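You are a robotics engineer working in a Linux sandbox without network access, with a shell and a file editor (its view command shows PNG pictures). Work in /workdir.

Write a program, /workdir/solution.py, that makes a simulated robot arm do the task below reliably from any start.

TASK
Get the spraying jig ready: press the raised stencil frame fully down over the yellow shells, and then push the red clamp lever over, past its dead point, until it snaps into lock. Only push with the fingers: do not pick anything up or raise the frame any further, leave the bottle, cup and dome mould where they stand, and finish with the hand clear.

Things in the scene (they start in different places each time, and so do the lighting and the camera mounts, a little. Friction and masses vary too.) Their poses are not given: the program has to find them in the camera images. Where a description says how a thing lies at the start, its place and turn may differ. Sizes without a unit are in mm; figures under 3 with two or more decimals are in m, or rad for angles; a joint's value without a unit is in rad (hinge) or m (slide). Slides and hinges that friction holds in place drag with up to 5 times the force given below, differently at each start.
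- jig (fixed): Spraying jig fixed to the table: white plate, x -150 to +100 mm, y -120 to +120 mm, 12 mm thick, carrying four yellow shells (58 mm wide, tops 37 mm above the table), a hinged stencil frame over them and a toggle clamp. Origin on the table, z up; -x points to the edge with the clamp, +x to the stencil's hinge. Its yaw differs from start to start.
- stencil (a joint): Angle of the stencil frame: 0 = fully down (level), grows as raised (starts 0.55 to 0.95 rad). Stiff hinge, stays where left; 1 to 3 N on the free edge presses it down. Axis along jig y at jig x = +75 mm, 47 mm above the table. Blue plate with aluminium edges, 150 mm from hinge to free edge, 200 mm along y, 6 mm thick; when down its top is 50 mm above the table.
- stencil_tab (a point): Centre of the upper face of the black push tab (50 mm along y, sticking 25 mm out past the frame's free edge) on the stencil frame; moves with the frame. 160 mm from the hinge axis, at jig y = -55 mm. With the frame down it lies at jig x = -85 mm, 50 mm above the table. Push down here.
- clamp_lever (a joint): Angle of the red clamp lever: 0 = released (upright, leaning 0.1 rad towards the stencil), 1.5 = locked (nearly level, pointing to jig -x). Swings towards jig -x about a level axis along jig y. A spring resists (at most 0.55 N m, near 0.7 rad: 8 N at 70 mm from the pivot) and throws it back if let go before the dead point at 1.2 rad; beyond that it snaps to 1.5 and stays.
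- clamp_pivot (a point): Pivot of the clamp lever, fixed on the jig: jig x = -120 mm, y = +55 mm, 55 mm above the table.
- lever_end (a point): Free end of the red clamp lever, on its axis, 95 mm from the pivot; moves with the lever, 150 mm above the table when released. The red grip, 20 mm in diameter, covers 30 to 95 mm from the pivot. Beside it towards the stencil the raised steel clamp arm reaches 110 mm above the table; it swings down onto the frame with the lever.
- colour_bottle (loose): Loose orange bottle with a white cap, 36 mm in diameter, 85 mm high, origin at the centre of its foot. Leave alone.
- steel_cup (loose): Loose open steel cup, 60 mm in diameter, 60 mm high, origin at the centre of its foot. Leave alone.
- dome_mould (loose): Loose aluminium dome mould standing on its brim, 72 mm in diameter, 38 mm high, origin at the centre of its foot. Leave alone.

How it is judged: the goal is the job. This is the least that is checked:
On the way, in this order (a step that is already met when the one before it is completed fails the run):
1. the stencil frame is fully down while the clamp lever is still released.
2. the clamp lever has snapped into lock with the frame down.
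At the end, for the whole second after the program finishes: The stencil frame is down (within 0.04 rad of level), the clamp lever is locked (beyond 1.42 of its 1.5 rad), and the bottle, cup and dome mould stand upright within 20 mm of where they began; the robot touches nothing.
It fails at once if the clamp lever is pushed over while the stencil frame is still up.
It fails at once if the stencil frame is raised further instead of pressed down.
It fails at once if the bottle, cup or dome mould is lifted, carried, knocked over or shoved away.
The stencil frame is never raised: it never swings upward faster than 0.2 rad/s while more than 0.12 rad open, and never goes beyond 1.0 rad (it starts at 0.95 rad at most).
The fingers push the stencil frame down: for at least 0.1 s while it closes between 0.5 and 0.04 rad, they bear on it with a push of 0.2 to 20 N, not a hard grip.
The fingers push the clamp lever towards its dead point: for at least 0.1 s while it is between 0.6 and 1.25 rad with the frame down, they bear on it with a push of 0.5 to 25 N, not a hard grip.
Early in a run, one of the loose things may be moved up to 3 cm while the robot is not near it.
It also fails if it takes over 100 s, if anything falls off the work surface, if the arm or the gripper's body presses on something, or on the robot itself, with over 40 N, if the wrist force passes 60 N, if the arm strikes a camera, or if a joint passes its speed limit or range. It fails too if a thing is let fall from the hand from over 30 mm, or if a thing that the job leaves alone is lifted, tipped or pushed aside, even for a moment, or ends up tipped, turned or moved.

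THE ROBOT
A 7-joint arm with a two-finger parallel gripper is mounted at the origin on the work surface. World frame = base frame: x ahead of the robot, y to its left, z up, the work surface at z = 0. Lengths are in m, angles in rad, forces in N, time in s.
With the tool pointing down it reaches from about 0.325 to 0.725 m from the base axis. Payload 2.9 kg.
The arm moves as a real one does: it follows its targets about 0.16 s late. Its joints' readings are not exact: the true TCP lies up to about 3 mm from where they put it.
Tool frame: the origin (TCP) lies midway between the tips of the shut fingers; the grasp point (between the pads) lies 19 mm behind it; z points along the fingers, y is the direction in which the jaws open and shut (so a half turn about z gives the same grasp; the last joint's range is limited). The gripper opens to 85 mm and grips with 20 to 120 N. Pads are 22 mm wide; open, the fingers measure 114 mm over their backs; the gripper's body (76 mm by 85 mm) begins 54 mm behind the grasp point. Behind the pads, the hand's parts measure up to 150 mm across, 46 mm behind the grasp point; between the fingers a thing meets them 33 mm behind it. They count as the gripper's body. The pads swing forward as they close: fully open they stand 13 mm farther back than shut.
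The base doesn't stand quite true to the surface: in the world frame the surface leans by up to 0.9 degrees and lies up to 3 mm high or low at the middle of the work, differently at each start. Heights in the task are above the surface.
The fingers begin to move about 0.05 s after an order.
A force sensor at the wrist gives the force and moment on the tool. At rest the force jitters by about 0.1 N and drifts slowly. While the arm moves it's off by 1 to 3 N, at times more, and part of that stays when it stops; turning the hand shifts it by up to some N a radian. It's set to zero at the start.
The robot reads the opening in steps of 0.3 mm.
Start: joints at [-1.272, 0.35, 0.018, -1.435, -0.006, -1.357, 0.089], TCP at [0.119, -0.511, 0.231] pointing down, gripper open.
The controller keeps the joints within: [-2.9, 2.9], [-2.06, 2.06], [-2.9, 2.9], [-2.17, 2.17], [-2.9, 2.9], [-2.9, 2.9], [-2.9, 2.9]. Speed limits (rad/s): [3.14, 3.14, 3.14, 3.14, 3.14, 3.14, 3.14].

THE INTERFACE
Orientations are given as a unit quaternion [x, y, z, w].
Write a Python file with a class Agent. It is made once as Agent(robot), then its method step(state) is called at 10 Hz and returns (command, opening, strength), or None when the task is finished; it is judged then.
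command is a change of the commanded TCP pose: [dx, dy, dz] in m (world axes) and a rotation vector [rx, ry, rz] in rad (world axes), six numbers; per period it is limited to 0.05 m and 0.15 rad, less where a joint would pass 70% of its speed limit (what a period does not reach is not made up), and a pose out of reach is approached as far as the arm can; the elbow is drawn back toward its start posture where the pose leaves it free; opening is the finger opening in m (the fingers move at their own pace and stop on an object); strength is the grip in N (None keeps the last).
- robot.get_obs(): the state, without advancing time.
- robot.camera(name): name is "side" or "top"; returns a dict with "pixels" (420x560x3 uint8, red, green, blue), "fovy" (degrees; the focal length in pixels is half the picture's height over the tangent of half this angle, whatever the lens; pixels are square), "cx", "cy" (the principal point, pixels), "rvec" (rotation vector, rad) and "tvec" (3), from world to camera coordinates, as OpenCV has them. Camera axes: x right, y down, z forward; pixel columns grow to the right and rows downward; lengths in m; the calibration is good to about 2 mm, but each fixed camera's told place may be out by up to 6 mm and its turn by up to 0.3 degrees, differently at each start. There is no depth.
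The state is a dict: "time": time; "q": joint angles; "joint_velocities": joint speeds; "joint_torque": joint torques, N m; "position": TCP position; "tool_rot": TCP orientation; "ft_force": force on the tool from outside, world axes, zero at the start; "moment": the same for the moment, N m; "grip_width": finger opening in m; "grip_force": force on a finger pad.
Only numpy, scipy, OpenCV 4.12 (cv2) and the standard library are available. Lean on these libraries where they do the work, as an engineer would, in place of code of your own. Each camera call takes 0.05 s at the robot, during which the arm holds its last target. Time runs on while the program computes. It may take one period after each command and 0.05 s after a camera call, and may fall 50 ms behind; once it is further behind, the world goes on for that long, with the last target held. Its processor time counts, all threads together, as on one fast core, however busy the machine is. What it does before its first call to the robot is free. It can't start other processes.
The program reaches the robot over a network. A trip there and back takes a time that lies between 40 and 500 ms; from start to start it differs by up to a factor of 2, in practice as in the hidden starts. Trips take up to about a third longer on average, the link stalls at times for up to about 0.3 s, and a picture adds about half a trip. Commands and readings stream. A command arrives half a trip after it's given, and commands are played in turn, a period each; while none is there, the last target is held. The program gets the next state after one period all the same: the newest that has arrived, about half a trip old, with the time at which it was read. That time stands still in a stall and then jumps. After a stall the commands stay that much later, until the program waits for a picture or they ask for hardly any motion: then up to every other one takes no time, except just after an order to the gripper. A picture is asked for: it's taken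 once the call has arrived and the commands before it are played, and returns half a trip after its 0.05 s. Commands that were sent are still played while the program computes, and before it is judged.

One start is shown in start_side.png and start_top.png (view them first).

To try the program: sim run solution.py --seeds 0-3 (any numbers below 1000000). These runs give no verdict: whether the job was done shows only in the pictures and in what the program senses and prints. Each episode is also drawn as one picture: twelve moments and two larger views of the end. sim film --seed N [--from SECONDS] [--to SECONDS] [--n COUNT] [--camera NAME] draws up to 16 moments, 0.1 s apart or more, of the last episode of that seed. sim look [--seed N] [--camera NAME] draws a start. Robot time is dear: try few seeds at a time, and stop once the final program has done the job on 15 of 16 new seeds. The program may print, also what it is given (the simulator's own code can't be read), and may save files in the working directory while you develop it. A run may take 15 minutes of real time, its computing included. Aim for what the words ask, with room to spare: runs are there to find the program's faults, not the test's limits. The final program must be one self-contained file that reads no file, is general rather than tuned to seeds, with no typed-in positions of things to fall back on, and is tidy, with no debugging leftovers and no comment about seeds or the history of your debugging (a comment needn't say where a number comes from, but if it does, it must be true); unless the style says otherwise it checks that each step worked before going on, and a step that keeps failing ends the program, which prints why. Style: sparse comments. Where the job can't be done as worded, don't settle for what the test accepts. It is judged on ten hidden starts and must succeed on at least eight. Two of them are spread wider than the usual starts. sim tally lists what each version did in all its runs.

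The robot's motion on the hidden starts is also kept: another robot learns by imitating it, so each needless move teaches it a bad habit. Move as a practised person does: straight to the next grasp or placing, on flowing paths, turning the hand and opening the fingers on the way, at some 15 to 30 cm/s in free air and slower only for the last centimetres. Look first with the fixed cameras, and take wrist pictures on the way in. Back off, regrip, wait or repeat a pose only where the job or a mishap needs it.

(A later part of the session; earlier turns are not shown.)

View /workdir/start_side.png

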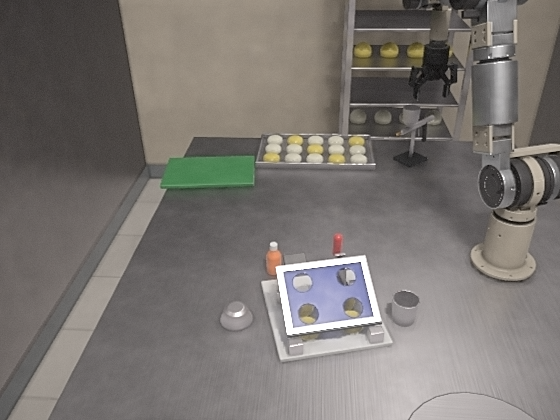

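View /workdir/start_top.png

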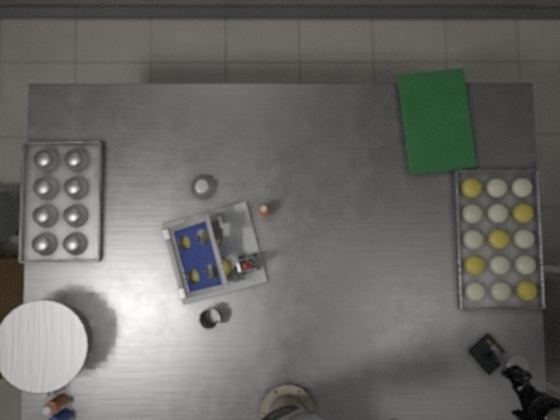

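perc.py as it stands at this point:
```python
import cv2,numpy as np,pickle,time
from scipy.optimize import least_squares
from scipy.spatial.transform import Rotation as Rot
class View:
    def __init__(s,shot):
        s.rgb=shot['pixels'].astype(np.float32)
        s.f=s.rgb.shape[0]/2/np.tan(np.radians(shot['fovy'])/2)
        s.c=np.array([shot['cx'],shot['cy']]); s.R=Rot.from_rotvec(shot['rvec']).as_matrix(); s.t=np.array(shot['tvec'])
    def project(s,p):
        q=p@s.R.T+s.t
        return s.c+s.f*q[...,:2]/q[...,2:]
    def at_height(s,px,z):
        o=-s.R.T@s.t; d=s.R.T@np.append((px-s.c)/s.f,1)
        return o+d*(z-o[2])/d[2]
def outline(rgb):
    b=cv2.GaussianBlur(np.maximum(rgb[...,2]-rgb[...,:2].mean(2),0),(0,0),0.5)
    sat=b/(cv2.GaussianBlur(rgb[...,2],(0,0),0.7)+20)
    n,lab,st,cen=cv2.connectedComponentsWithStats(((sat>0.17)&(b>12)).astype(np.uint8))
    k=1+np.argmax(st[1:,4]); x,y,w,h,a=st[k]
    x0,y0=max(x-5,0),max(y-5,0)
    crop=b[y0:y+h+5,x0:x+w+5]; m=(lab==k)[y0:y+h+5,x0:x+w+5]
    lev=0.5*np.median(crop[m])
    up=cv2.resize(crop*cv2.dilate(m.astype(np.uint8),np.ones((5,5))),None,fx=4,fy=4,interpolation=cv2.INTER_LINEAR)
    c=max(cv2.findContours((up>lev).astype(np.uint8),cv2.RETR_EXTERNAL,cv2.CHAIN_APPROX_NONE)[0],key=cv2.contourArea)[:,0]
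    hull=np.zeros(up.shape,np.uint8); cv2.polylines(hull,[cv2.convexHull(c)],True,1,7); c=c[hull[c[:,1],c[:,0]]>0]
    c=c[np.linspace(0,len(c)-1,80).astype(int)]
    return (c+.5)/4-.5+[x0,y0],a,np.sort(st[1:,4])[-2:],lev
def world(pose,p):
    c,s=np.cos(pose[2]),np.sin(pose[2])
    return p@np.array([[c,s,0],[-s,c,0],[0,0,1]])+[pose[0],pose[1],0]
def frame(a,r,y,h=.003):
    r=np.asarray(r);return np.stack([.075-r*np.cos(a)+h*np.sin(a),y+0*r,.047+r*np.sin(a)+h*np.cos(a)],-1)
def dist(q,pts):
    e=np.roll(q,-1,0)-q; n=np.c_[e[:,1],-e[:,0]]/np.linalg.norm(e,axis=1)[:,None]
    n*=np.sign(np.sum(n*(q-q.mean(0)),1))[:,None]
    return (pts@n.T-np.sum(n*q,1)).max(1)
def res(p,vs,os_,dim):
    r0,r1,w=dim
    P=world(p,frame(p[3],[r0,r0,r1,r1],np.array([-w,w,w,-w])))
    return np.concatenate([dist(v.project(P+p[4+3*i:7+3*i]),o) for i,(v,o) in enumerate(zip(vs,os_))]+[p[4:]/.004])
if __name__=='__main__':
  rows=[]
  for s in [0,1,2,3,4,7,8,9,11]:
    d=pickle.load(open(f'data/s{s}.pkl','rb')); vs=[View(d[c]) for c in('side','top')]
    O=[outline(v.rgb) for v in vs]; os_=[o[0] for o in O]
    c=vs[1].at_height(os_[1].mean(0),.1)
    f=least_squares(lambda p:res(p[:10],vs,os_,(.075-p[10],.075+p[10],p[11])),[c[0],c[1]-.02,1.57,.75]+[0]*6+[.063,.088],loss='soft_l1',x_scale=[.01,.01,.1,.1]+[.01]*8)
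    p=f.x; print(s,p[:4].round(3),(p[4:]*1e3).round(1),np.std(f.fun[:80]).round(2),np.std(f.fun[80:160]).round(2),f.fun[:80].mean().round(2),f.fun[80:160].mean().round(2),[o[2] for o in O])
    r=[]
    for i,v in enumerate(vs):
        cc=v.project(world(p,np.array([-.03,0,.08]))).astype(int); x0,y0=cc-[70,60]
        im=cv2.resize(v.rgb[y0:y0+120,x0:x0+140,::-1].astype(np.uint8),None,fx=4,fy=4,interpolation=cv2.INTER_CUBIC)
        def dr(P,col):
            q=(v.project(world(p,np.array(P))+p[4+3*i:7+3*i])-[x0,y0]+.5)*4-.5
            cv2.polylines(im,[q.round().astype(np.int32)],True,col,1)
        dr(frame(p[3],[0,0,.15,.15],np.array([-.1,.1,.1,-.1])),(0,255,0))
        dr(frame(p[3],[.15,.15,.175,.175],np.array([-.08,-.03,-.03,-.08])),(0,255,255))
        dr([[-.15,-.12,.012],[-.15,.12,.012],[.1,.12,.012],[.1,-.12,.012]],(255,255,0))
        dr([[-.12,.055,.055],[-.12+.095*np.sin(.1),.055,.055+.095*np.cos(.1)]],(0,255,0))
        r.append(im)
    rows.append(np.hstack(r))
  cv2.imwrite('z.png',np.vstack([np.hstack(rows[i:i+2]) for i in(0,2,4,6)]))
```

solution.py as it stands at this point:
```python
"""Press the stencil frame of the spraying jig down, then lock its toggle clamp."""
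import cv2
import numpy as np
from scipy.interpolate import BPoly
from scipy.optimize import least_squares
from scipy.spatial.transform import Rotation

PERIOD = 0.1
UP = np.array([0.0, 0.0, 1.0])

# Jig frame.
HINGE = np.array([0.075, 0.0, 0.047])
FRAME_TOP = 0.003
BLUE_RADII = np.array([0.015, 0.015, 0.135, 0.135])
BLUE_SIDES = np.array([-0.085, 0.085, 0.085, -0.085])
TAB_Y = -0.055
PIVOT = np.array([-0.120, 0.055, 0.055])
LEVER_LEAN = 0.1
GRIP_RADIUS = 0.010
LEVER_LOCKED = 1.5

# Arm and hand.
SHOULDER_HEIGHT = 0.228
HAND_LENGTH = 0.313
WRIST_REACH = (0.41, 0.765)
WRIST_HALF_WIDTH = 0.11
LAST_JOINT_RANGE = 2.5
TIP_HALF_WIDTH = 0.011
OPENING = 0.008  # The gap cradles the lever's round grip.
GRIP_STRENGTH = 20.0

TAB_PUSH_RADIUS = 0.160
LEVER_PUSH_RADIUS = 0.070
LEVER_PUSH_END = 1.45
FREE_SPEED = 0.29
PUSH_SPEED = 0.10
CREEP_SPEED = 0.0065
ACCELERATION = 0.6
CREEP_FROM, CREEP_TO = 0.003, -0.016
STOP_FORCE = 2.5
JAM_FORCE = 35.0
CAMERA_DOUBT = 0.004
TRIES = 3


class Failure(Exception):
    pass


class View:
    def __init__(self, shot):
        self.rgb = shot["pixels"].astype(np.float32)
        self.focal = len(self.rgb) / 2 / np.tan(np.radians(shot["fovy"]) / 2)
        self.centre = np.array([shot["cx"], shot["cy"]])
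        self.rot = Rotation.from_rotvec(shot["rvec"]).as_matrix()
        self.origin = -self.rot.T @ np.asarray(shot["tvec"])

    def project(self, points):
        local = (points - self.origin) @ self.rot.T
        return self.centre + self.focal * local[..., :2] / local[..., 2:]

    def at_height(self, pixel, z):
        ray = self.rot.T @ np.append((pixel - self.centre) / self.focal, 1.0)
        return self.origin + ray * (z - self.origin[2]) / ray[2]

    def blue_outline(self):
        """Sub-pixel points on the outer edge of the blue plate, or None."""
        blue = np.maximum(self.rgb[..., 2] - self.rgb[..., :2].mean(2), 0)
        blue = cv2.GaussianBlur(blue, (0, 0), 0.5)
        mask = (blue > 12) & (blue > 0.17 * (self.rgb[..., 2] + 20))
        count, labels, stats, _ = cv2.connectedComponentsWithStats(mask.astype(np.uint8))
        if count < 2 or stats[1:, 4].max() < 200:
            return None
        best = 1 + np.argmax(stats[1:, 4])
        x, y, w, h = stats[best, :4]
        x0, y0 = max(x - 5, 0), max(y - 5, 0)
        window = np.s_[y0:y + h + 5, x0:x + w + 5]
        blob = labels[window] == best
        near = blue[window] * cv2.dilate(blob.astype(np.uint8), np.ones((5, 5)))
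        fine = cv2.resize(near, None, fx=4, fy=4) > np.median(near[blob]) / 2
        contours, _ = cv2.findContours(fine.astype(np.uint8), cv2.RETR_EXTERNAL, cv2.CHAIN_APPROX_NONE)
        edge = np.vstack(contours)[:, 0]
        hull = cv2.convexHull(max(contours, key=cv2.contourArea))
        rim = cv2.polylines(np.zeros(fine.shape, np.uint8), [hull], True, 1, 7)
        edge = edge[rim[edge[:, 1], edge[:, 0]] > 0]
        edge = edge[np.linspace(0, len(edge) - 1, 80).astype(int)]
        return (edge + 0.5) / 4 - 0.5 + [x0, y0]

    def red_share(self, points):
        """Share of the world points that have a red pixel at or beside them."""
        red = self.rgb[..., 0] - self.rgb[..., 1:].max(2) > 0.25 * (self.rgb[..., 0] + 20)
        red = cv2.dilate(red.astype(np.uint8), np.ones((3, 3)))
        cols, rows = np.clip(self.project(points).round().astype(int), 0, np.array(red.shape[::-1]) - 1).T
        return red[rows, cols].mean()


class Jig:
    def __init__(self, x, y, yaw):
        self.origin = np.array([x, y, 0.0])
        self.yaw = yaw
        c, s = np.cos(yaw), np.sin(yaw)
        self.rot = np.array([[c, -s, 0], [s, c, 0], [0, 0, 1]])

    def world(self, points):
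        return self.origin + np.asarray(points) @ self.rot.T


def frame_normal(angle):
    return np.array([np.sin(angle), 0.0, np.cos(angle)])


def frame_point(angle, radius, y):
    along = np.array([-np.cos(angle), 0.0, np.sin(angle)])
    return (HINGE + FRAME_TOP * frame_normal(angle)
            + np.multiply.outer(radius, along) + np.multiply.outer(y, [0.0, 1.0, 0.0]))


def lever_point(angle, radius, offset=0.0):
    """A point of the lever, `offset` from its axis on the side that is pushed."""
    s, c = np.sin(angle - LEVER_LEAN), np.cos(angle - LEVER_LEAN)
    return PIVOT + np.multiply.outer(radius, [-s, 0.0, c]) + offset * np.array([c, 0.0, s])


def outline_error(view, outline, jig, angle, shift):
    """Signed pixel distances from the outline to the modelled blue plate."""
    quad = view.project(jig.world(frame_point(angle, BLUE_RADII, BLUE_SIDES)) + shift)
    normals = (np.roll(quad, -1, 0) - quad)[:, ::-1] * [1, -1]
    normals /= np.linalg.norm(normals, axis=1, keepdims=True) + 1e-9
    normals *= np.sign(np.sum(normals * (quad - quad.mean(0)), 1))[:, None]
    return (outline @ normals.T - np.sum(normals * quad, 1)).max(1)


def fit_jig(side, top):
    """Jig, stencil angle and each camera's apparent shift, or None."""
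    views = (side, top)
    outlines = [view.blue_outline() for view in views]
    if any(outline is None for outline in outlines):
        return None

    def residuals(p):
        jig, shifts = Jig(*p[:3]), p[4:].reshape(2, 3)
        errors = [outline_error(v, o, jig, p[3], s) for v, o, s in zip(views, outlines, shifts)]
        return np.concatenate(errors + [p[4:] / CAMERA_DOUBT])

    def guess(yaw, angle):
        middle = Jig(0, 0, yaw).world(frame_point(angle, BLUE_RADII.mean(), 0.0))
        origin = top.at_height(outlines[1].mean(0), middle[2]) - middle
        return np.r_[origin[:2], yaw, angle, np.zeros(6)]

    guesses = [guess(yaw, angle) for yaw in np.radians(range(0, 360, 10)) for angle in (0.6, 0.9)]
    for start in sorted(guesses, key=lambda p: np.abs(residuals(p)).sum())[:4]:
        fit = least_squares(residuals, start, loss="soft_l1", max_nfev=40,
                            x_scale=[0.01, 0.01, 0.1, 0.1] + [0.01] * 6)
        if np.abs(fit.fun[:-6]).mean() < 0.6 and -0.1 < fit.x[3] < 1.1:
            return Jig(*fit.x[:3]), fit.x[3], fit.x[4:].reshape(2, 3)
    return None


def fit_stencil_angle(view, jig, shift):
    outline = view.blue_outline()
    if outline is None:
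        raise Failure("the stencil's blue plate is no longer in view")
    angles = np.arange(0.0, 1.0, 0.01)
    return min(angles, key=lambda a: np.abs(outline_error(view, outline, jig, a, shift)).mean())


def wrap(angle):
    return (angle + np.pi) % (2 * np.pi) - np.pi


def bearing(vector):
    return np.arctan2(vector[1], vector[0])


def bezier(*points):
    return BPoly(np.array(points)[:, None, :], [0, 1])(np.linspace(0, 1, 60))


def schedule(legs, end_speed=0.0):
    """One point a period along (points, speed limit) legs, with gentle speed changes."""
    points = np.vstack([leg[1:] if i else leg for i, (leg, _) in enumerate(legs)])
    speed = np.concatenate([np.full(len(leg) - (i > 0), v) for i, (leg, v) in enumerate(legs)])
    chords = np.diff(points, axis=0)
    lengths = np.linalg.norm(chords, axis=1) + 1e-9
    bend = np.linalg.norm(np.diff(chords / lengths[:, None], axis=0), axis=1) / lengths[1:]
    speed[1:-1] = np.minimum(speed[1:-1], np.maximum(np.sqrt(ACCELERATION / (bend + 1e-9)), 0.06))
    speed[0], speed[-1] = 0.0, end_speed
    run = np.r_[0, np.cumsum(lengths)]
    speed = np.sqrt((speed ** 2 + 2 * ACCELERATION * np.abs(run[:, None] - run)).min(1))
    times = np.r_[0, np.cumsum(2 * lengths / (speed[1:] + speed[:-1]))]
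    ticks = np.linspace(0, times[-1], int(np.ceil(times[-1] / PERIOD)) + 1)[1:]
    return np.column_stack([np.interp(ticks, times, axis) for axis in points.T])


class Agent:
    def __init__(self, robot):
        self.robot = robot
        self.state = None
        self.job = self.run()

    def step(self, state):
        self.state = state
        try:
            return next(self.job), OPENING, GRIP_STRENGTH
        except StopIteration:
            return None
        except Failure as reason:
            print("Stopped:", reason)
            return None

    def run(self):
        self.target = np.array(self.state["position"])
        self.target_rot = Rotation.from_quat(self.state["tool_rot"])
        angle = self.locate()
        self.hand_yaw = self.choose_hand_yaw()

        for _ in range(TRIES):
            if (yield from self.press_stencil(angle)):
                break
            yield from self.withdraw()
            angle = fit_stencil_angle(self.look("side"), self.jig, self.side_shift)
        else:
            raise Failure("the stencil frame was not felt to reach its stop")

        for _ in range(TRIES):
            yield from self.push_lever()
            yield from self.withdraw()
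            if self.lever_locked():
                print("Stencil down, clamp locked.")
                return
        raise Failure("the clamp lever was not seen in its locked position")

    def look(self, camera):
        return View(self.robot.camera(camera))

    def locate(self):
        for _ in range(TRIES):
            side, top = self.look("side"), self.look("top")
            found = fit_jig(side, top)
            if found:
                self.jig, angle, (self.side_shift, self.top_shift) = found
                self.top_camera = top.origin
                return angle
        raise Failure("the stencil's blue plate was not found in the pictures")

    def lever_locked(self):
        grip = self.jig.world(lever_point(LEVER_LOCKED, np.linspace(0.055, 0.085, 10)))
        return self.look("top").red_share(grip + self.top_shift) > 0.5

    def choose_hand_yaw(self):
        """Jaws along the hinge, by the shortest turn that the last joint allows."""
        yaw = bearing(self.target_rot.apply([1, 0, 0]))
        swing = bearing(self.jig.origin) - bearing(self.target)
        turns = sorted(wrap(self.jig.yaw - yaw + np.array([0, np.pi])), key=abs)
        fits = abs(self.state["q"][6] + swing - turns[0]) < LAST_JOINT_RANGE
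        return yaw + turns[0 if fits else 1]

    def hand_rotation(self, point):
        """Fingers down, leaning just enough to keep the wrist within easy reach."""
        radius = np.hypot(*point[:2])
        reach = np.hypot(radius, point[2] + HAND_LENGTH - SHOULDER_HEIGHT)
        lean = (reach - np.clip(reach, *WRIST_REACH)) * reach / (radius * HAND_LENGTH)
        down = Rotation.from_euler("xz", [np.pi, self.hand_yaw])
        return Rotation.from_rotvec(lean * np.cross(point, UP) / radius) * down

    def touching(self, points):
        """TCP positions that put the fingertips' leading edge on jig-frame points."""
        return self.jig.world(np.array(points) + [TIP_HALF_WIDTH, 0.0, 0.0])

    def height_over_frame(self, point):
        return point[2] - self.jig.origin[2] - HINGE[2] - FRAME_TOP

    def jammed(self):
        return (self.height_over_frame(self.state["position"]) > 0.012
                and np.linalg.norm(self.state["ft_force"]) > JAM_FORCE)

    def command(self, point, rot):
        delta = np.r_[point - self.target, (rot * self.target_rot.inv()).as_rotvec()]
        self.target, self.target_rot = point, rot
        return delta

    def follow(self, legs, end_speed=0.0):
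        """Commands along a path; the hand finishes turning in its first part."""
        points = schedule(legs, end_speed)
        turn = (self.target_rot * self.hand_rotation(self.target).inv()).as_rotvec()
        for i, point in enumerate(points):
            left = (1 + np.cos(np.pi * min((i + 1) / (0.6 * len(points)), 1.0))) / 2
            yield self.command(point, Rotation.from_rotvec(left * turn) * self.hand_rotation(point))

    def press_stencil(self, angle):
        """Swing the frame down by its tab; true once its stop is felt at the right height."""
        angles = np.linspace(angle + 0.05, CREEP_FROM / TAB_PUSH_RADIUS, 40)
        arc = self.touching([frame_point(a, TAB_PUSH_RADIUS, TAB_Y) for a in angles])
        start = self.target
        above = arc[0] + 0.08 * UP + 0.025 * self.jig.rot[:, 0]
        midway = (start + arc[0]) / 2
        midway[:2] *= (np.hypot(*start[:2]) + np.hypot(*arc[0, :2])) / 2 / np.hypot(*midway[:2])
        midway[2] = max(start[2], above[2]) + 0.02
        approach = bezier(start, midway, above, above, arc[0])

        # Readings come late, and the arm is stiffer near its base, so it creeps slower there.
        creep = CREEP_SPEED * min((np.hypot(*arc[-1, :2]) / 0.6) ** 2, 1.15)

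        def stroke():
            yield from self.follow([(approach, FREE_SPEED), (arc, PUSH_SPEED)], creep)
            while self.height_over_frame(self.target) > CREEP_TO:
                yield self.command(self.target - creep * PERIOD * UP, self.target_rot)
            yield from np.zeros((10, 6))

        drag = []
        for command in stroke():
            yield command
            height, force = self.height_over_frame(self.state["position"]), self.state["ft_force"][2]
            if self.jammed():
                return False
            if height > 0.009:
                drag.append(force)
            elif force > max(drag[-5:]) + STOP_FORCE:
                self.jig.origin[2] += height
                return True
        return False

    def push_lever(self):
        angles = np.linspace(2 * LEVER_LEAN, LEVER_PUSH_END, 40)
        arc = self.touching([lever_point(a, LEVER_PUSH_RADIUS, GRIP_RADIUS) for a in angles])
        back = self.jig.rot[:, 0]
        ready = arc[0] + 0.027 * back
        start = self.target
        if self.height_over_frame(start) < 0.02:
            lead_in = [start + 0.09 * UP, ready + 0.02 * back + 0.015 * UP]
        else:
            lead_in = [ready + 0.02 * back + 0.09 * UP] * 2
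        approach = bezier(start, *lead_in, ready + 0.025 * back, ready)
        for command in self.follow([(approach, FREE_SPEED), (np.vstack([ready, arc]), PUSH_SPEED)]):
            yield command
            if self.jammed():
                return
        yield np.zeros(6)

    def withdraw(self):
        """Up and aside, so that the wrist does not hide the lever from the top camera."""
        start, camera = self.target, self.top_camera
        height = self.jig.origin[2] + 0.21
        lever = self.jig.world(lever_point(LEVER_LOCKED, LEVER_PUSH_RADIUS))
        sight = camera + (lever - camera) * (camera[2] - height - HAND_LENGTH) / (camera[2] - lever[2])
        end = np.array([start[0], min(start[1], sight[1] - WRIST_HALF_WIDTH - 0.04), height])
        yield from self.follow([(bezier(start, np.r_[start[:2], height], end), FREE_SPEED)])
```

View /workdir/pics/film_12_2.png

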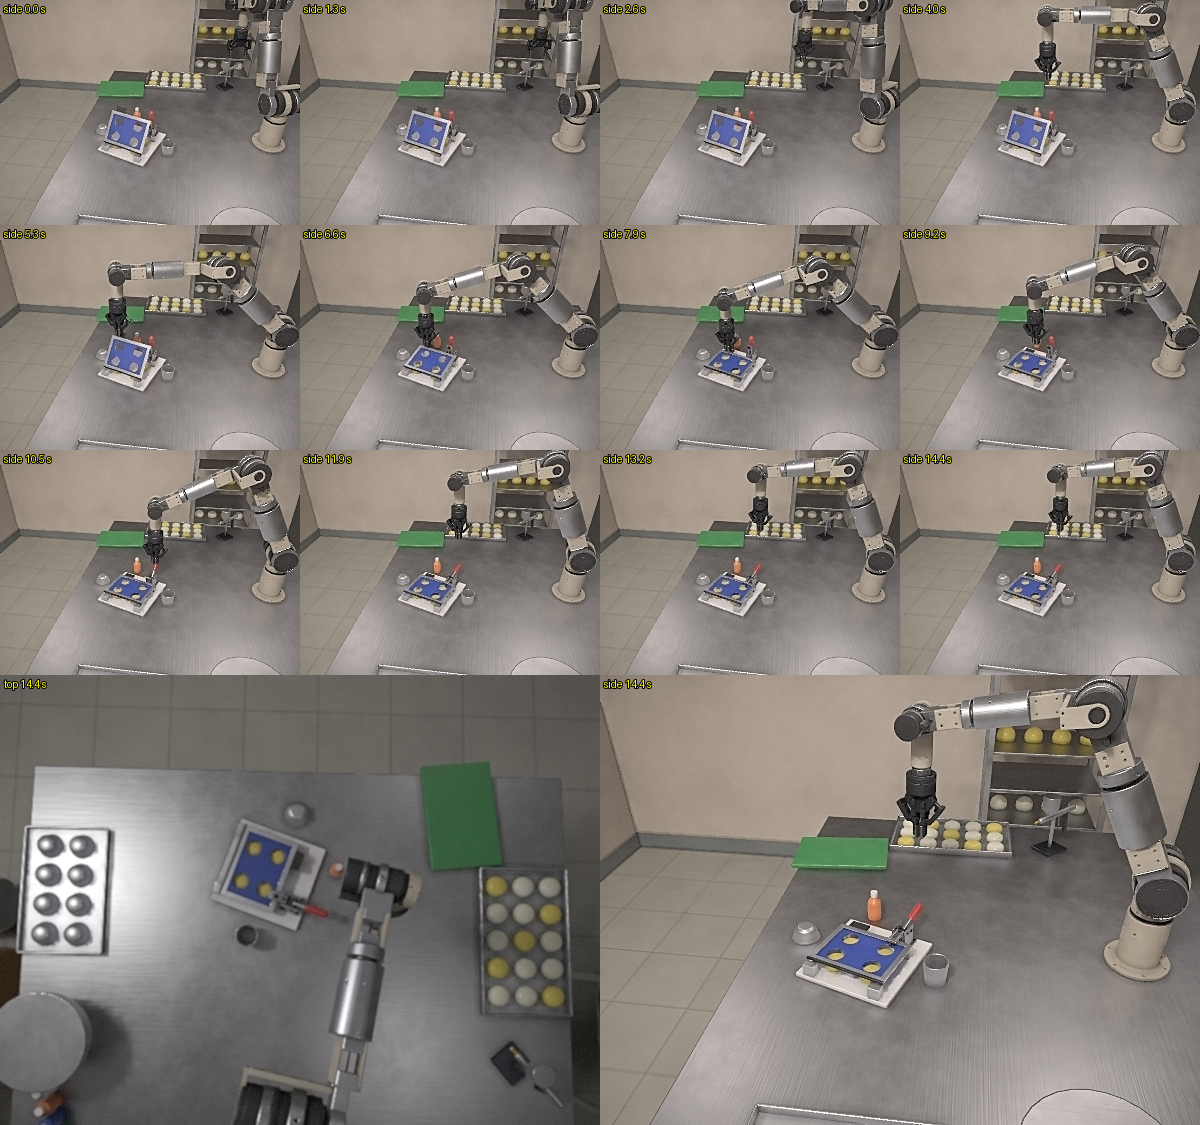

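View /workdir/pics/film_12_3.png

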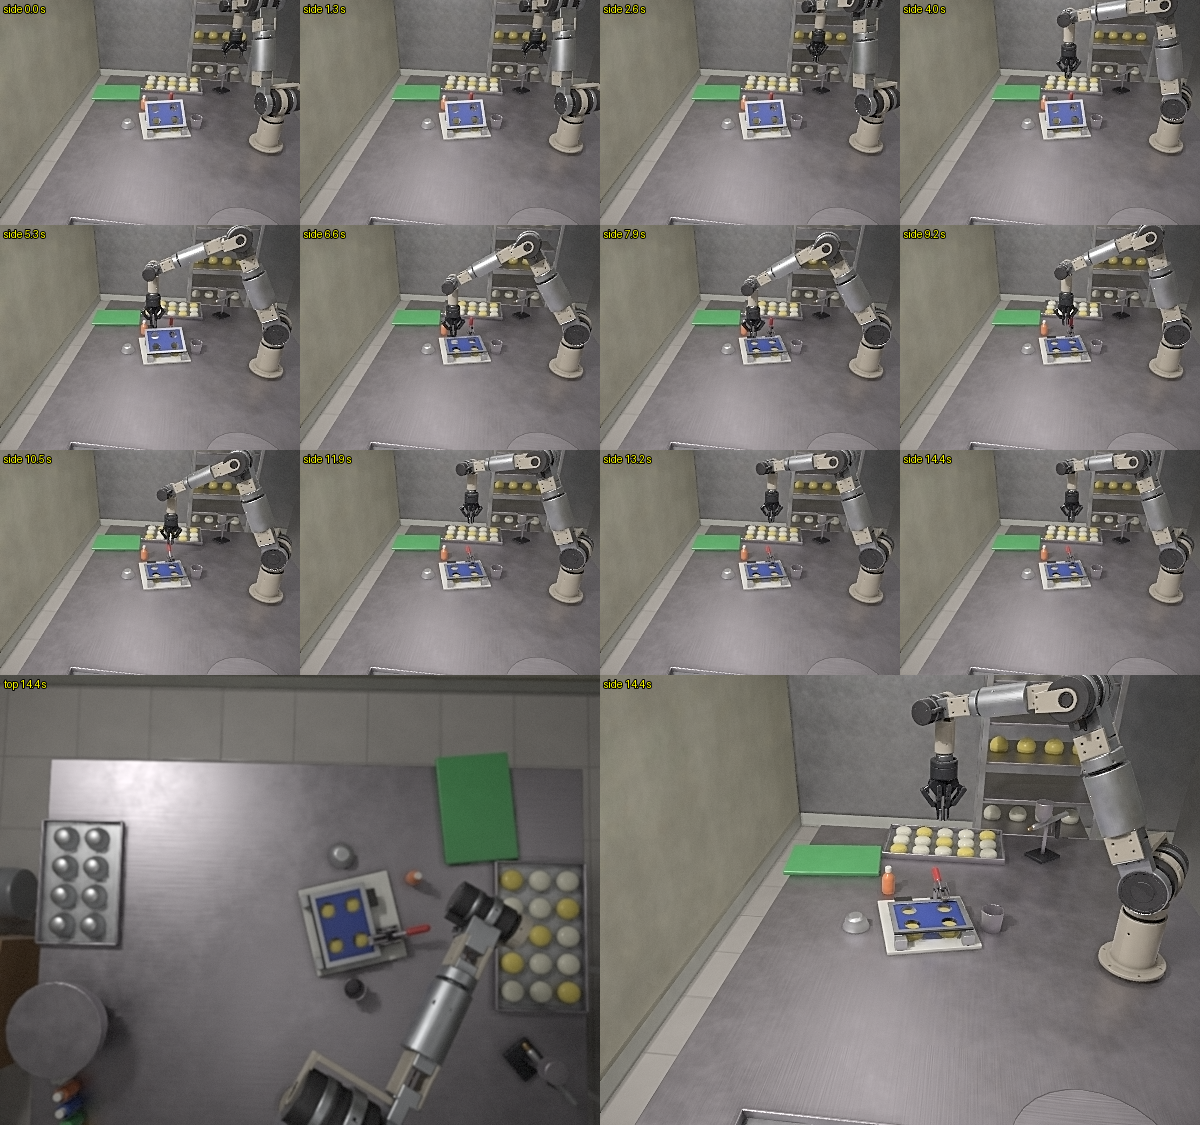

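```bash
cd /workdir; for s in $(seq 24 79); do for c in side top; do f=$(sim look --seed $s --camera $c | awk '{print $2}'); mv $f looks/${c}_$s.png; done; done
cat > chk.py <<'E'
import cv2,numpy as np,pickle,solution as S,perc
d=pickle.load(open('data/s3.pkl','rb'));out=[]
for c in('side','top'):
  r=[]
  for s in range(80):
    im=cv2.imread(f'looks/{c}_{s}.png');v=S.View(dict(d[c],pixels=im[...,::-1]));o=v.blue_outline()
    q=cv2.approxPolyN(cv2.convexHull(o.astype(np.float32)),4)[0].reshape(4,2)
    f=S.least_squares(lambda p:perc.dist(p.reshape(4,2),o),q.ravel().astype(float),loss='soft_l1')
    r.append((np.abs(f.fun).mean(),s,cv2.contourArea(q),o,im))
  r.sort(key=lambda x:-x[0]);print(c,[(x[1],round(x[0],2),int(x[2])) for x in r[:8]],'min area',min(x[2] for x in r))
  t=[]
  for e,s,a,o,im in r[:6]:
    x0,y0=(o.mean(0)-60).astype(int);z=cv2.resize(im[y0:y0+120,x0:x0+120],None,fx=2.5,fy=2.5)
    for p in (o-[x0,y0]+.5)*2.5: cv2.circle(z,tuple(p.astype(int)),1,(0,255,0),-1)
    t.append(z)
  out.append(np.hstack(t))
  P=np.array([v.at_height(x[3].mean(0),.095) for x in r]);print(P.min(0),P.max(0))
cv2.imwrite('z.png',np.vstack(out))
E
python3 chk.py
```

View /workdir/z.png

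```text
side [(71, np.float64(0.48), 1169), (13, np.float64(0.47), 3317), (29, np.float64(0.25), 3462), (73, np.float64(0.25), 4198), (21, np.float64(0.23), 3273), (5, np.float64(0.23), 3583), (65, np.float64(0.22), 3574), (72, np.float64(0.21), 2377)] min area 1169.538942847401
[ 0.43089515 -0.10275445  0.095     ] [0.68447218 0.2632817  0.095     ]
top [(34, np.float64(0.42), 694), (58, np.float64(0.39), 690), (16, np.float64(0.36), 749), (53, np.float64(0.35), 734), (75, np.float64(0.3), 1850), (7, np.float64(0.29), 1424), (0, np.float64(0.29), 1748), (26, np.float64(0.28), 2082)] min area 690.9731471311534
[ 0.39791048 -0.07706053  0.095     ] [0.65756188 0.30064662 0.095     ]
```

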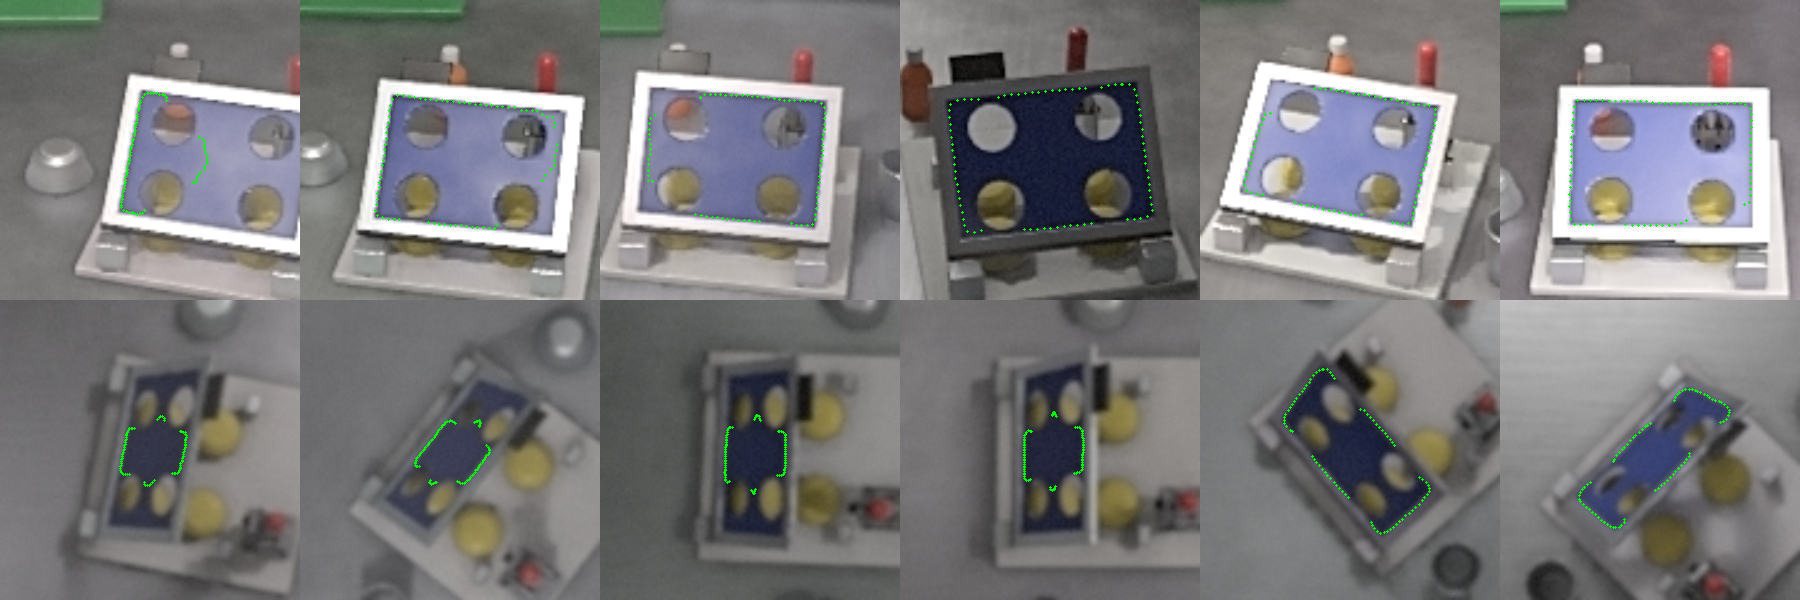

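```bash
cd /workdir; python3 - <<'E'
s=open('solution.py').read()
a=s.index("    def blue_outline"); b=s.index("    def red_share")
s=s[:a]+'''    def find_blue(self):
        """Pixel at the middle of the largest clearly blue patch in the arm's range, or None."""
        blue = blueness(self.rgb)
        _, _, stats, centres = patches((blue > 12) & (blue > 0.17 * (self.rgb[..., 2] + 20)))
        for k in 1 + np.argsort(-stats[1:, cv2.CC_STAT_AREA]):
            x, y, _ = self.at_height(centres[k], PLATE_HEIGHT)
            if stats[k, cv2.CC_STAT_AREA] > 80 and x > 0.2 and np.hypot(x, y) < 0.95:
                return centres[k]
        return None

    def blue_outline(self):
        """Sub-pixel points on the outer edge of the blue plate, or None."""
        centre = self.find_blue()
        if centre is None:
            return None
        x0, y0 = np.maximum(centre.astype(int) - 90, 0)
        window = self.rgb[y0:y0 + 180, x0:x0 + 180] + 1
        tint = np.median(window / window.mean(2, keepdims=True), axis=(0, 1))
        blue = blueness(window / tint)
        _, labels, stats, _ = patches(blue > 16)
        plate = labels == 1 + np.argmax(stats[1:, cv2.CC_STAT_AREA])
        blue *= cv2.dilate(plate.astype(np.uint8), np.ones((5, 5)))

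        # Glare pales the plate unevenly, so the edge is taken at half the local level.
        level = np.maximum(cv2.dilate(blue, np.ones((7, 7))) / 2, 10)
        fine = (cv2.resize(blue - level, None, fx=4, fy=4) > 0).astype(np.uint8)
        edge = np.vstack(cv2.findContours(fine, cv2.RETR_EXTERNAL, cv2.CHAIN_APPROX_NONE)[0])[:, 0]
        rim = cv2.polylines(np.zeros_like(fine), [cv2.convexHull(edge)], True, 1, 7)
        edge = edge[rim[edge[:, 1], edge[:, 0]] > 0]
        edge = edge[np.linspace(0, len(edge) - 1, 80).astype(int)]
        return (edge + 0.5) / 4 - 0.5 + [x0, y0]

'''+s[b:]
s=s.replace('''class View:''','''def blueness(rgb):
    return cv2.GaussianBlur(np.maximum(rgb[..., 2] - rgb[..., :2].mean(2), 0), (0, 0), 0.5)


def patches(mask):
    """Connected components, joined across the stencil's holes."""
    mask = cv2.morphologyEx(mask.astype(np.uint8), cv2.MORPH_OPEN, np.ones((2, 2)))
    return cv2.connectedComponentsWithStats(cv2.morphologyEx(mask, cv2.MORPH_CLOSE, np.ones((13, 13))))


class View:''')
s=s.replace("TAB_Y =","PLATE_HEIGHT = 0.1\nTAB_Y =")
s=s.replace("CREEP_FROM, CREEP_TO = 0.003","CREEP_FROM, CREEP_TO = 0.001").replace("TAB_PUSH_RADIUS = 0.160","TAB_PUSH_RADIUS = 0.158").replace("STOP_FORCE = 2.5","STOP_FORCE = 2.0")
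a=s.index("        drag = []"); b=s.index("    def push_lever")
s=s[:a]+'''        drag = []
        for command in stroke():
            before = self.state
            yield command
            height, force = self.height_over_frame(self.state["position"]), self.state["ft_force"][2]
            sunk = before["position"][2] - self.state["position"][2]
            halted = sunk < 0.6 * creep * (self.state["time"] - before["time"])
            if self.jammed():
                return False
            if height > 0.009:
                drag.append(force)
            elif force > max(drag[-5:]) + (STOP_FORCE if halted else 4 * STOP_FORCE):
                self.jig.origin[2] += height
                return True
        return False

'''+s[b:]
open('solution.py','w').write(s)
E
sed -i 's/r.sort(key=lambda x:-x\[0\]);/r.sort(key=lambda x:-x[0]);r=r[:3]+[x for x in r if x[1] in((71,13,21) if c=="side" else (34,58,16))]+r[3:];/' chk.py; python3 chk.py;  python3 -c "
import pickle,time,solution as S
for s in [0,1,2,3,4,7,8,9,11]:
    d=pickle.load(open(f'data/s{s}.pkl','rb'));t=time.time();j,a,sh=S.fit_jig(S.View(d['side']),S.View(d['top']));print(s,j.origin.round(4),round(j.yaw,3),round(a,3),round(time.time()-t,2),(sh*1e3).round(1).ravel())
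"
```

View /workdir/z.png

```text
side [(7, np.float64(0.28), 2692), (34, np.float64(0.27), 3238), (31, np.float64(0.27), 3491), (13, np.float64(0.19), 3609), (21, np.float64(0.17), 3368), (71, np.float64(0.17), 3541), (65, np.float64(0.26), 3551), (28, np.float64(0.26), 3572)] min area 2233.0485877466854
[ 0.43157569 -0.10045792  0.095     ] [0.68195205 0.26187291 0.095     ]
top [(34, np.float64(0.65), 552), (41, np.float64(0.44), 1674), (58, np.float64(0.39), 1002), (34, np.float64(0.65), 552), (58, np.float64(0.39), 1002), (16, np.float64(0.2), 1565), (53, np.float64(0.34), 1486), (75, np.float64(0.33), 1011)] min area 552.865477579413
[ 0.39836817 -0.07433704  0.095     ] [0.65742898 0.30358115 0.095     ]
0 [ 0.5934 -0.069   0.    ] 0.713 0.908 0.08 [-3.5  0.9 -3.8  3.5 -0.9 -1. ]
1 [0.5238 0.2078 0.    ] 1.917 0.606 0.07 [ 1.7 -3.9 -1.4 -1.7  3.9  0. ]
2 [0.6683 0.1143 0.    ] 1.23 0.937 0.06 [ 0.5  4.6  1.  -0.5 -4.6  3.2]
3 [ 0.4961 -0.0913  0.    ] 1.809 0.682 0.06 [-0.6  1.8 -1.4  0.6 -1.8  0.3]
4 [0.612  0.1125 0.    ] 1.694 0.968 0.06 [ 2.5 -0.8 -6.9 -2.5  0.8 -1.9]
7 [0.6449 0.0242 0.    ] 0.829 0.942 0.06 [ 1.2  5.9  8.1 -1.2 -5.9  1.1]
8 [0.6101 0.2406 0.    ] 1.682 0.679 0.07 [-1.5 -4.9 -8.6  1.5  4.9 -0.2]
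9 [0.6288 0.0308 0.    ] 2.053 0.7 0.07 [ -1.9  -0.8 -16.1   1.9   0.8 -12.9]
11 [0.5694 0.1883 0.    ] 1.175 0.859 0.07 [ 6.3  0.9 -3.3 -6.3 -0.9 -4.6]
```

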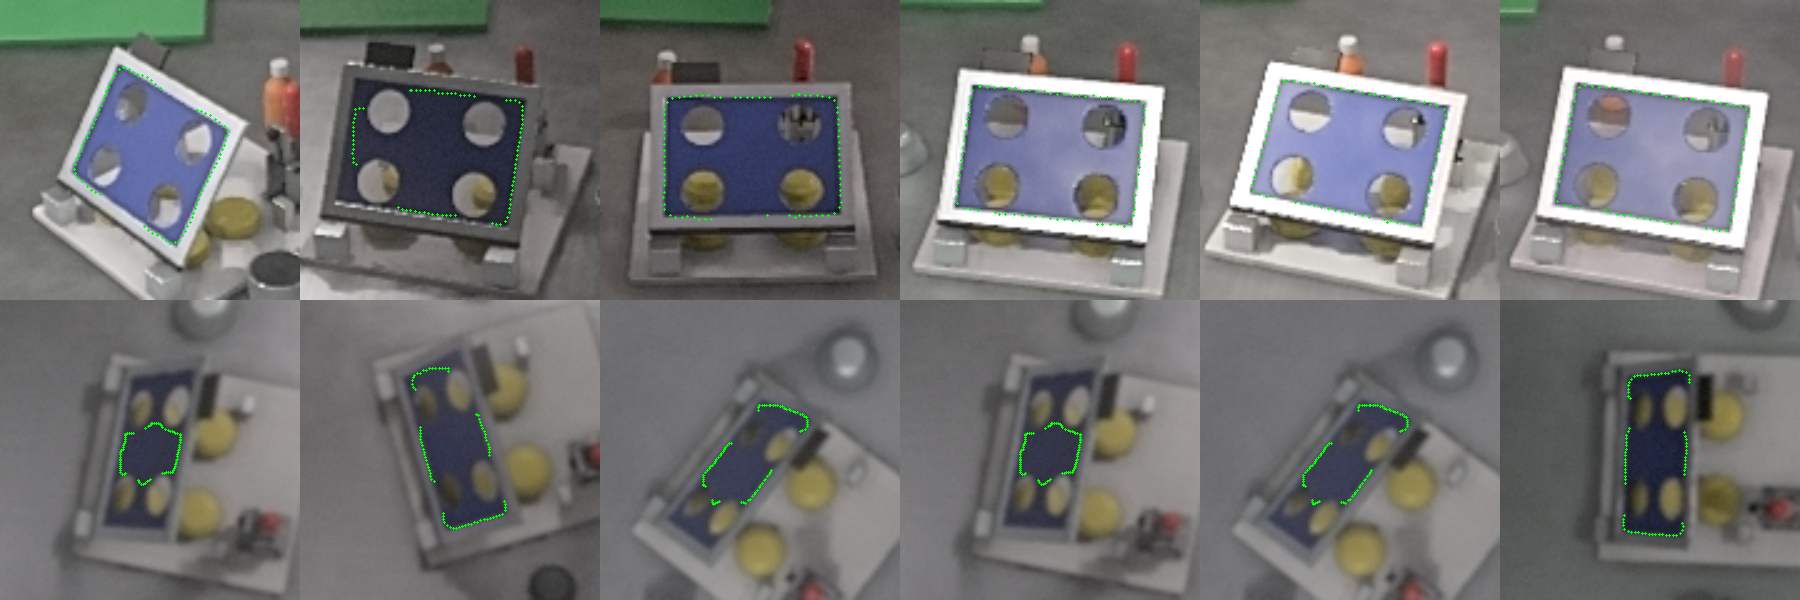

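```bash
cd /workdir; python3 - <<'E'
s=open('solution.py').read()
a=s.index("def patches"); b=s.index("class View")
s=s[:a]+'''def patches(mask):
    """Masks of the groups of pixels, largest first; a group bridges the stencil's holes."""
    _, labels, stats, _ = cv2.connectedComponentsWithStats(mask.astype(np.uint8))
    mask = mask & (stats[labels, cv2.CC_STAT_AREA] >= 10)
    _, groups = cv2.connectedComponents(cv2.dilate(mask.astype(np.uint8), np.ones((17, 17))))
    sizes = np.bincount(groups[mask])
    return (mask & (groups == k) for k in np.argsort(-sizes) if sizes[k] > 60)


'''+s[b:]
a=s.index("    def find_blue"); b=s.index("        # Glare pales")
s=s[:a]+'''    def find_blue(self):
        """Mask of the largest clearly blue patch in the arm's range, or None."""
        blue = blueness(self.rgb)
        for patch in patches((blue > 12) & (blue > 0.17 * (self.rgb[..., 2] + 20))):
            x, y, _ = self.at_height(np.argwhere(patch).mean(0)[::-1], PLATE_HEIGHT)
            if x > 0.2 and np.hypot(x, y) < 0.95:
                return patch
        return None

    def blue_outline(self):
        """Sub-pixel points on the outer edge of the blue plate, or None."""
        core = self.find_blue()
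        if core is None:
            return None
        y0, x0 = np.maximum(np.argwhere(core).mean(0).astype(int) - 90, 0)
        window = np.s_[y0:y0 + 180, x0:x0 + 180]
        rgb = self.rgb[window] + 1
        blue = blueness(rgb / np.median(rgb / rgb.mean(2, keepdims=True), axis=(0, 1)))
        floor = max(0.35 * np.median(blue[core[window]]), 6.0)
        plate = next(patches(blue > floor), core[window])
        blue *= cv2.dilate(plate.astype(np.uint8), np.ones((5, 5)))

'''+s[b:]
s=s.replace("/ 2, 10)","/ 2, floor)")
a=s.index("    def residuals(p)"); b=s.index("def fit_stencil_angle")
s=s[:a]+'''    # Unknowns: x, y, yaw, angle, then for each camera a shift and an edge bias from blur.
    def residuals(p):
        jig, cameras = Jig(*p[:3]), p[4:].reshape(2, 4)
        errors = [outline_error(v, o, jig, p[3], c[:3]) - c[3] for v, o, c in zip(views, outlines, cameras)]
        return np.concatenate(errors + [(cameras / CAMERA_DOUBT).ravel()])

    def guess(yaw, angle):
        middle = Jig(0, 0, yaw).world(frame_point(angle, BLUE_RADII.mean(), 0.0))
        origin = top.at_height(outlines[1].mean(0), middle[2]) - middle
        return np.r_[origin[:2], yaw, angle, np.zeros(8)]

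    guesses = [guess(yaw, angle) for yaw in np.radians(range(0, 360, 10)) for angle in (0.6, 0.9)]
    for start in sorted(guesses, key=lambda p: np.abs(residuals(p)).sum())[:4]:
        fit = least_squares(residuals, start, loss="soft_l1", x_scale="jac", max_nfev=60)
        if np.abs(fit.fun[:-8]).mean() < 0.6 and -0.1 < fit.x[3] < 1.1:
            return Jig(*fit.x[:3]), fit.x[3], fit.x[4:].reshape(2, 4)[:, :3]
    return None


'''+s[b:]
s=s.replace("CAMERA_DOUBT = 0.004","CAMERA_DOUBT = np.array([0.004, 0.004, 0.004, 0.5])")
open('solution.py','w').write(s)
E
python3 chk.py;  python3 -c "
import pickle,time,solution as S
for s in [0,1,2,3,4,7,8,9,11]:
    d=pickle.load(open(f'data/s{s}.pkl','rb'));t=time.time();j,a,sh=S.fit_jig(S.View(d['side']),S.View(d['top']));print(s,j.origin.round(4),round(j.yaw,3),round(a,3),round(time.time()-t,2),(sh*1e3).round(1).ravel())
"
```

View /workdir/z.png

```text
side [(7, np.float64(0.28), 2660), (0, np.float64(0.24), 2230), (28, np.float64(0.23), 3530), (13, np.float64(0.19), 3586), (71, np.float64(0.14), 3528), (21, np.float64(0.14), 3353), (61, np.float64(0.23), 3709), (72, np.float64(0.23), 3942)] min area 2230.829363602563
[ 0.42893672 -0.10085591  0.095     ] [0.69472976 0.26356965 0.095     ]
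top [(75, np.float64(0.23), 1833), (19, np.float64(0.23), 1950), (61, np.float64(0.22), 2316), (58, np.float64(0.2), 1403), (16, np.float64(0.2), 1632), (34, np.float64(0.19), 1597), (28, np.float64(0.21), 2064), (41, np.float64(0.21), 1742)] min area 1373.0252680737758
[ 0.39657617 -0.07543775  0.095     ] [0.65765254 0.30171078 0.095     ]
0 [ 0.5935 -0.0684  0.    ] 0.715 0.903 0.09 [-3.5  1.2 -3.1  3.5 -1.2  0.6]
1 [0.5238 0.2094 0.    ] 1.913 0.614 0.08 [ 1.6 -1.6  1.7 -1.6  1.6  0.4]
2 [0.6687 0.1115 0.    ] 1.227 0.948 0.13 [ 0.9  2.3 -3.  -0.9 -2.3  1. ]
3 [ 0.4962 -0.0922  0.    ] 1.811 0.683 0.13 [-0.6  1.2 -2.2  0.6 -1.2  0.1]
4 [0.6116 0.1151 0.    ] 1.697 0.961 0.14 [ 2.3  1.4 -3.2 -2.3 -1.4 -0.6]
7 [0.6458 0.0188 0.    ] 0.824 0.947 0.13 [ 2.4  0.7  0.3 -2.4 -0.7  0.9]
8 [0.6094 0.245  0.    ] 1.685 0.68 0.14 [-2.2 -0.4 -0.2  2.2  0.4  0.4]
9 [0.6273 0.0347 0.    ] 2.052 0.685 0.15 [ -1.7   2.7 -10.5   1.7  -2.7   0. ]
11 [0.5696 0.1895 0.    ] 1.174 0.843 0.14 [ 6.3  1.4 -1.6 -6.3 -1.4 -0.3]
```

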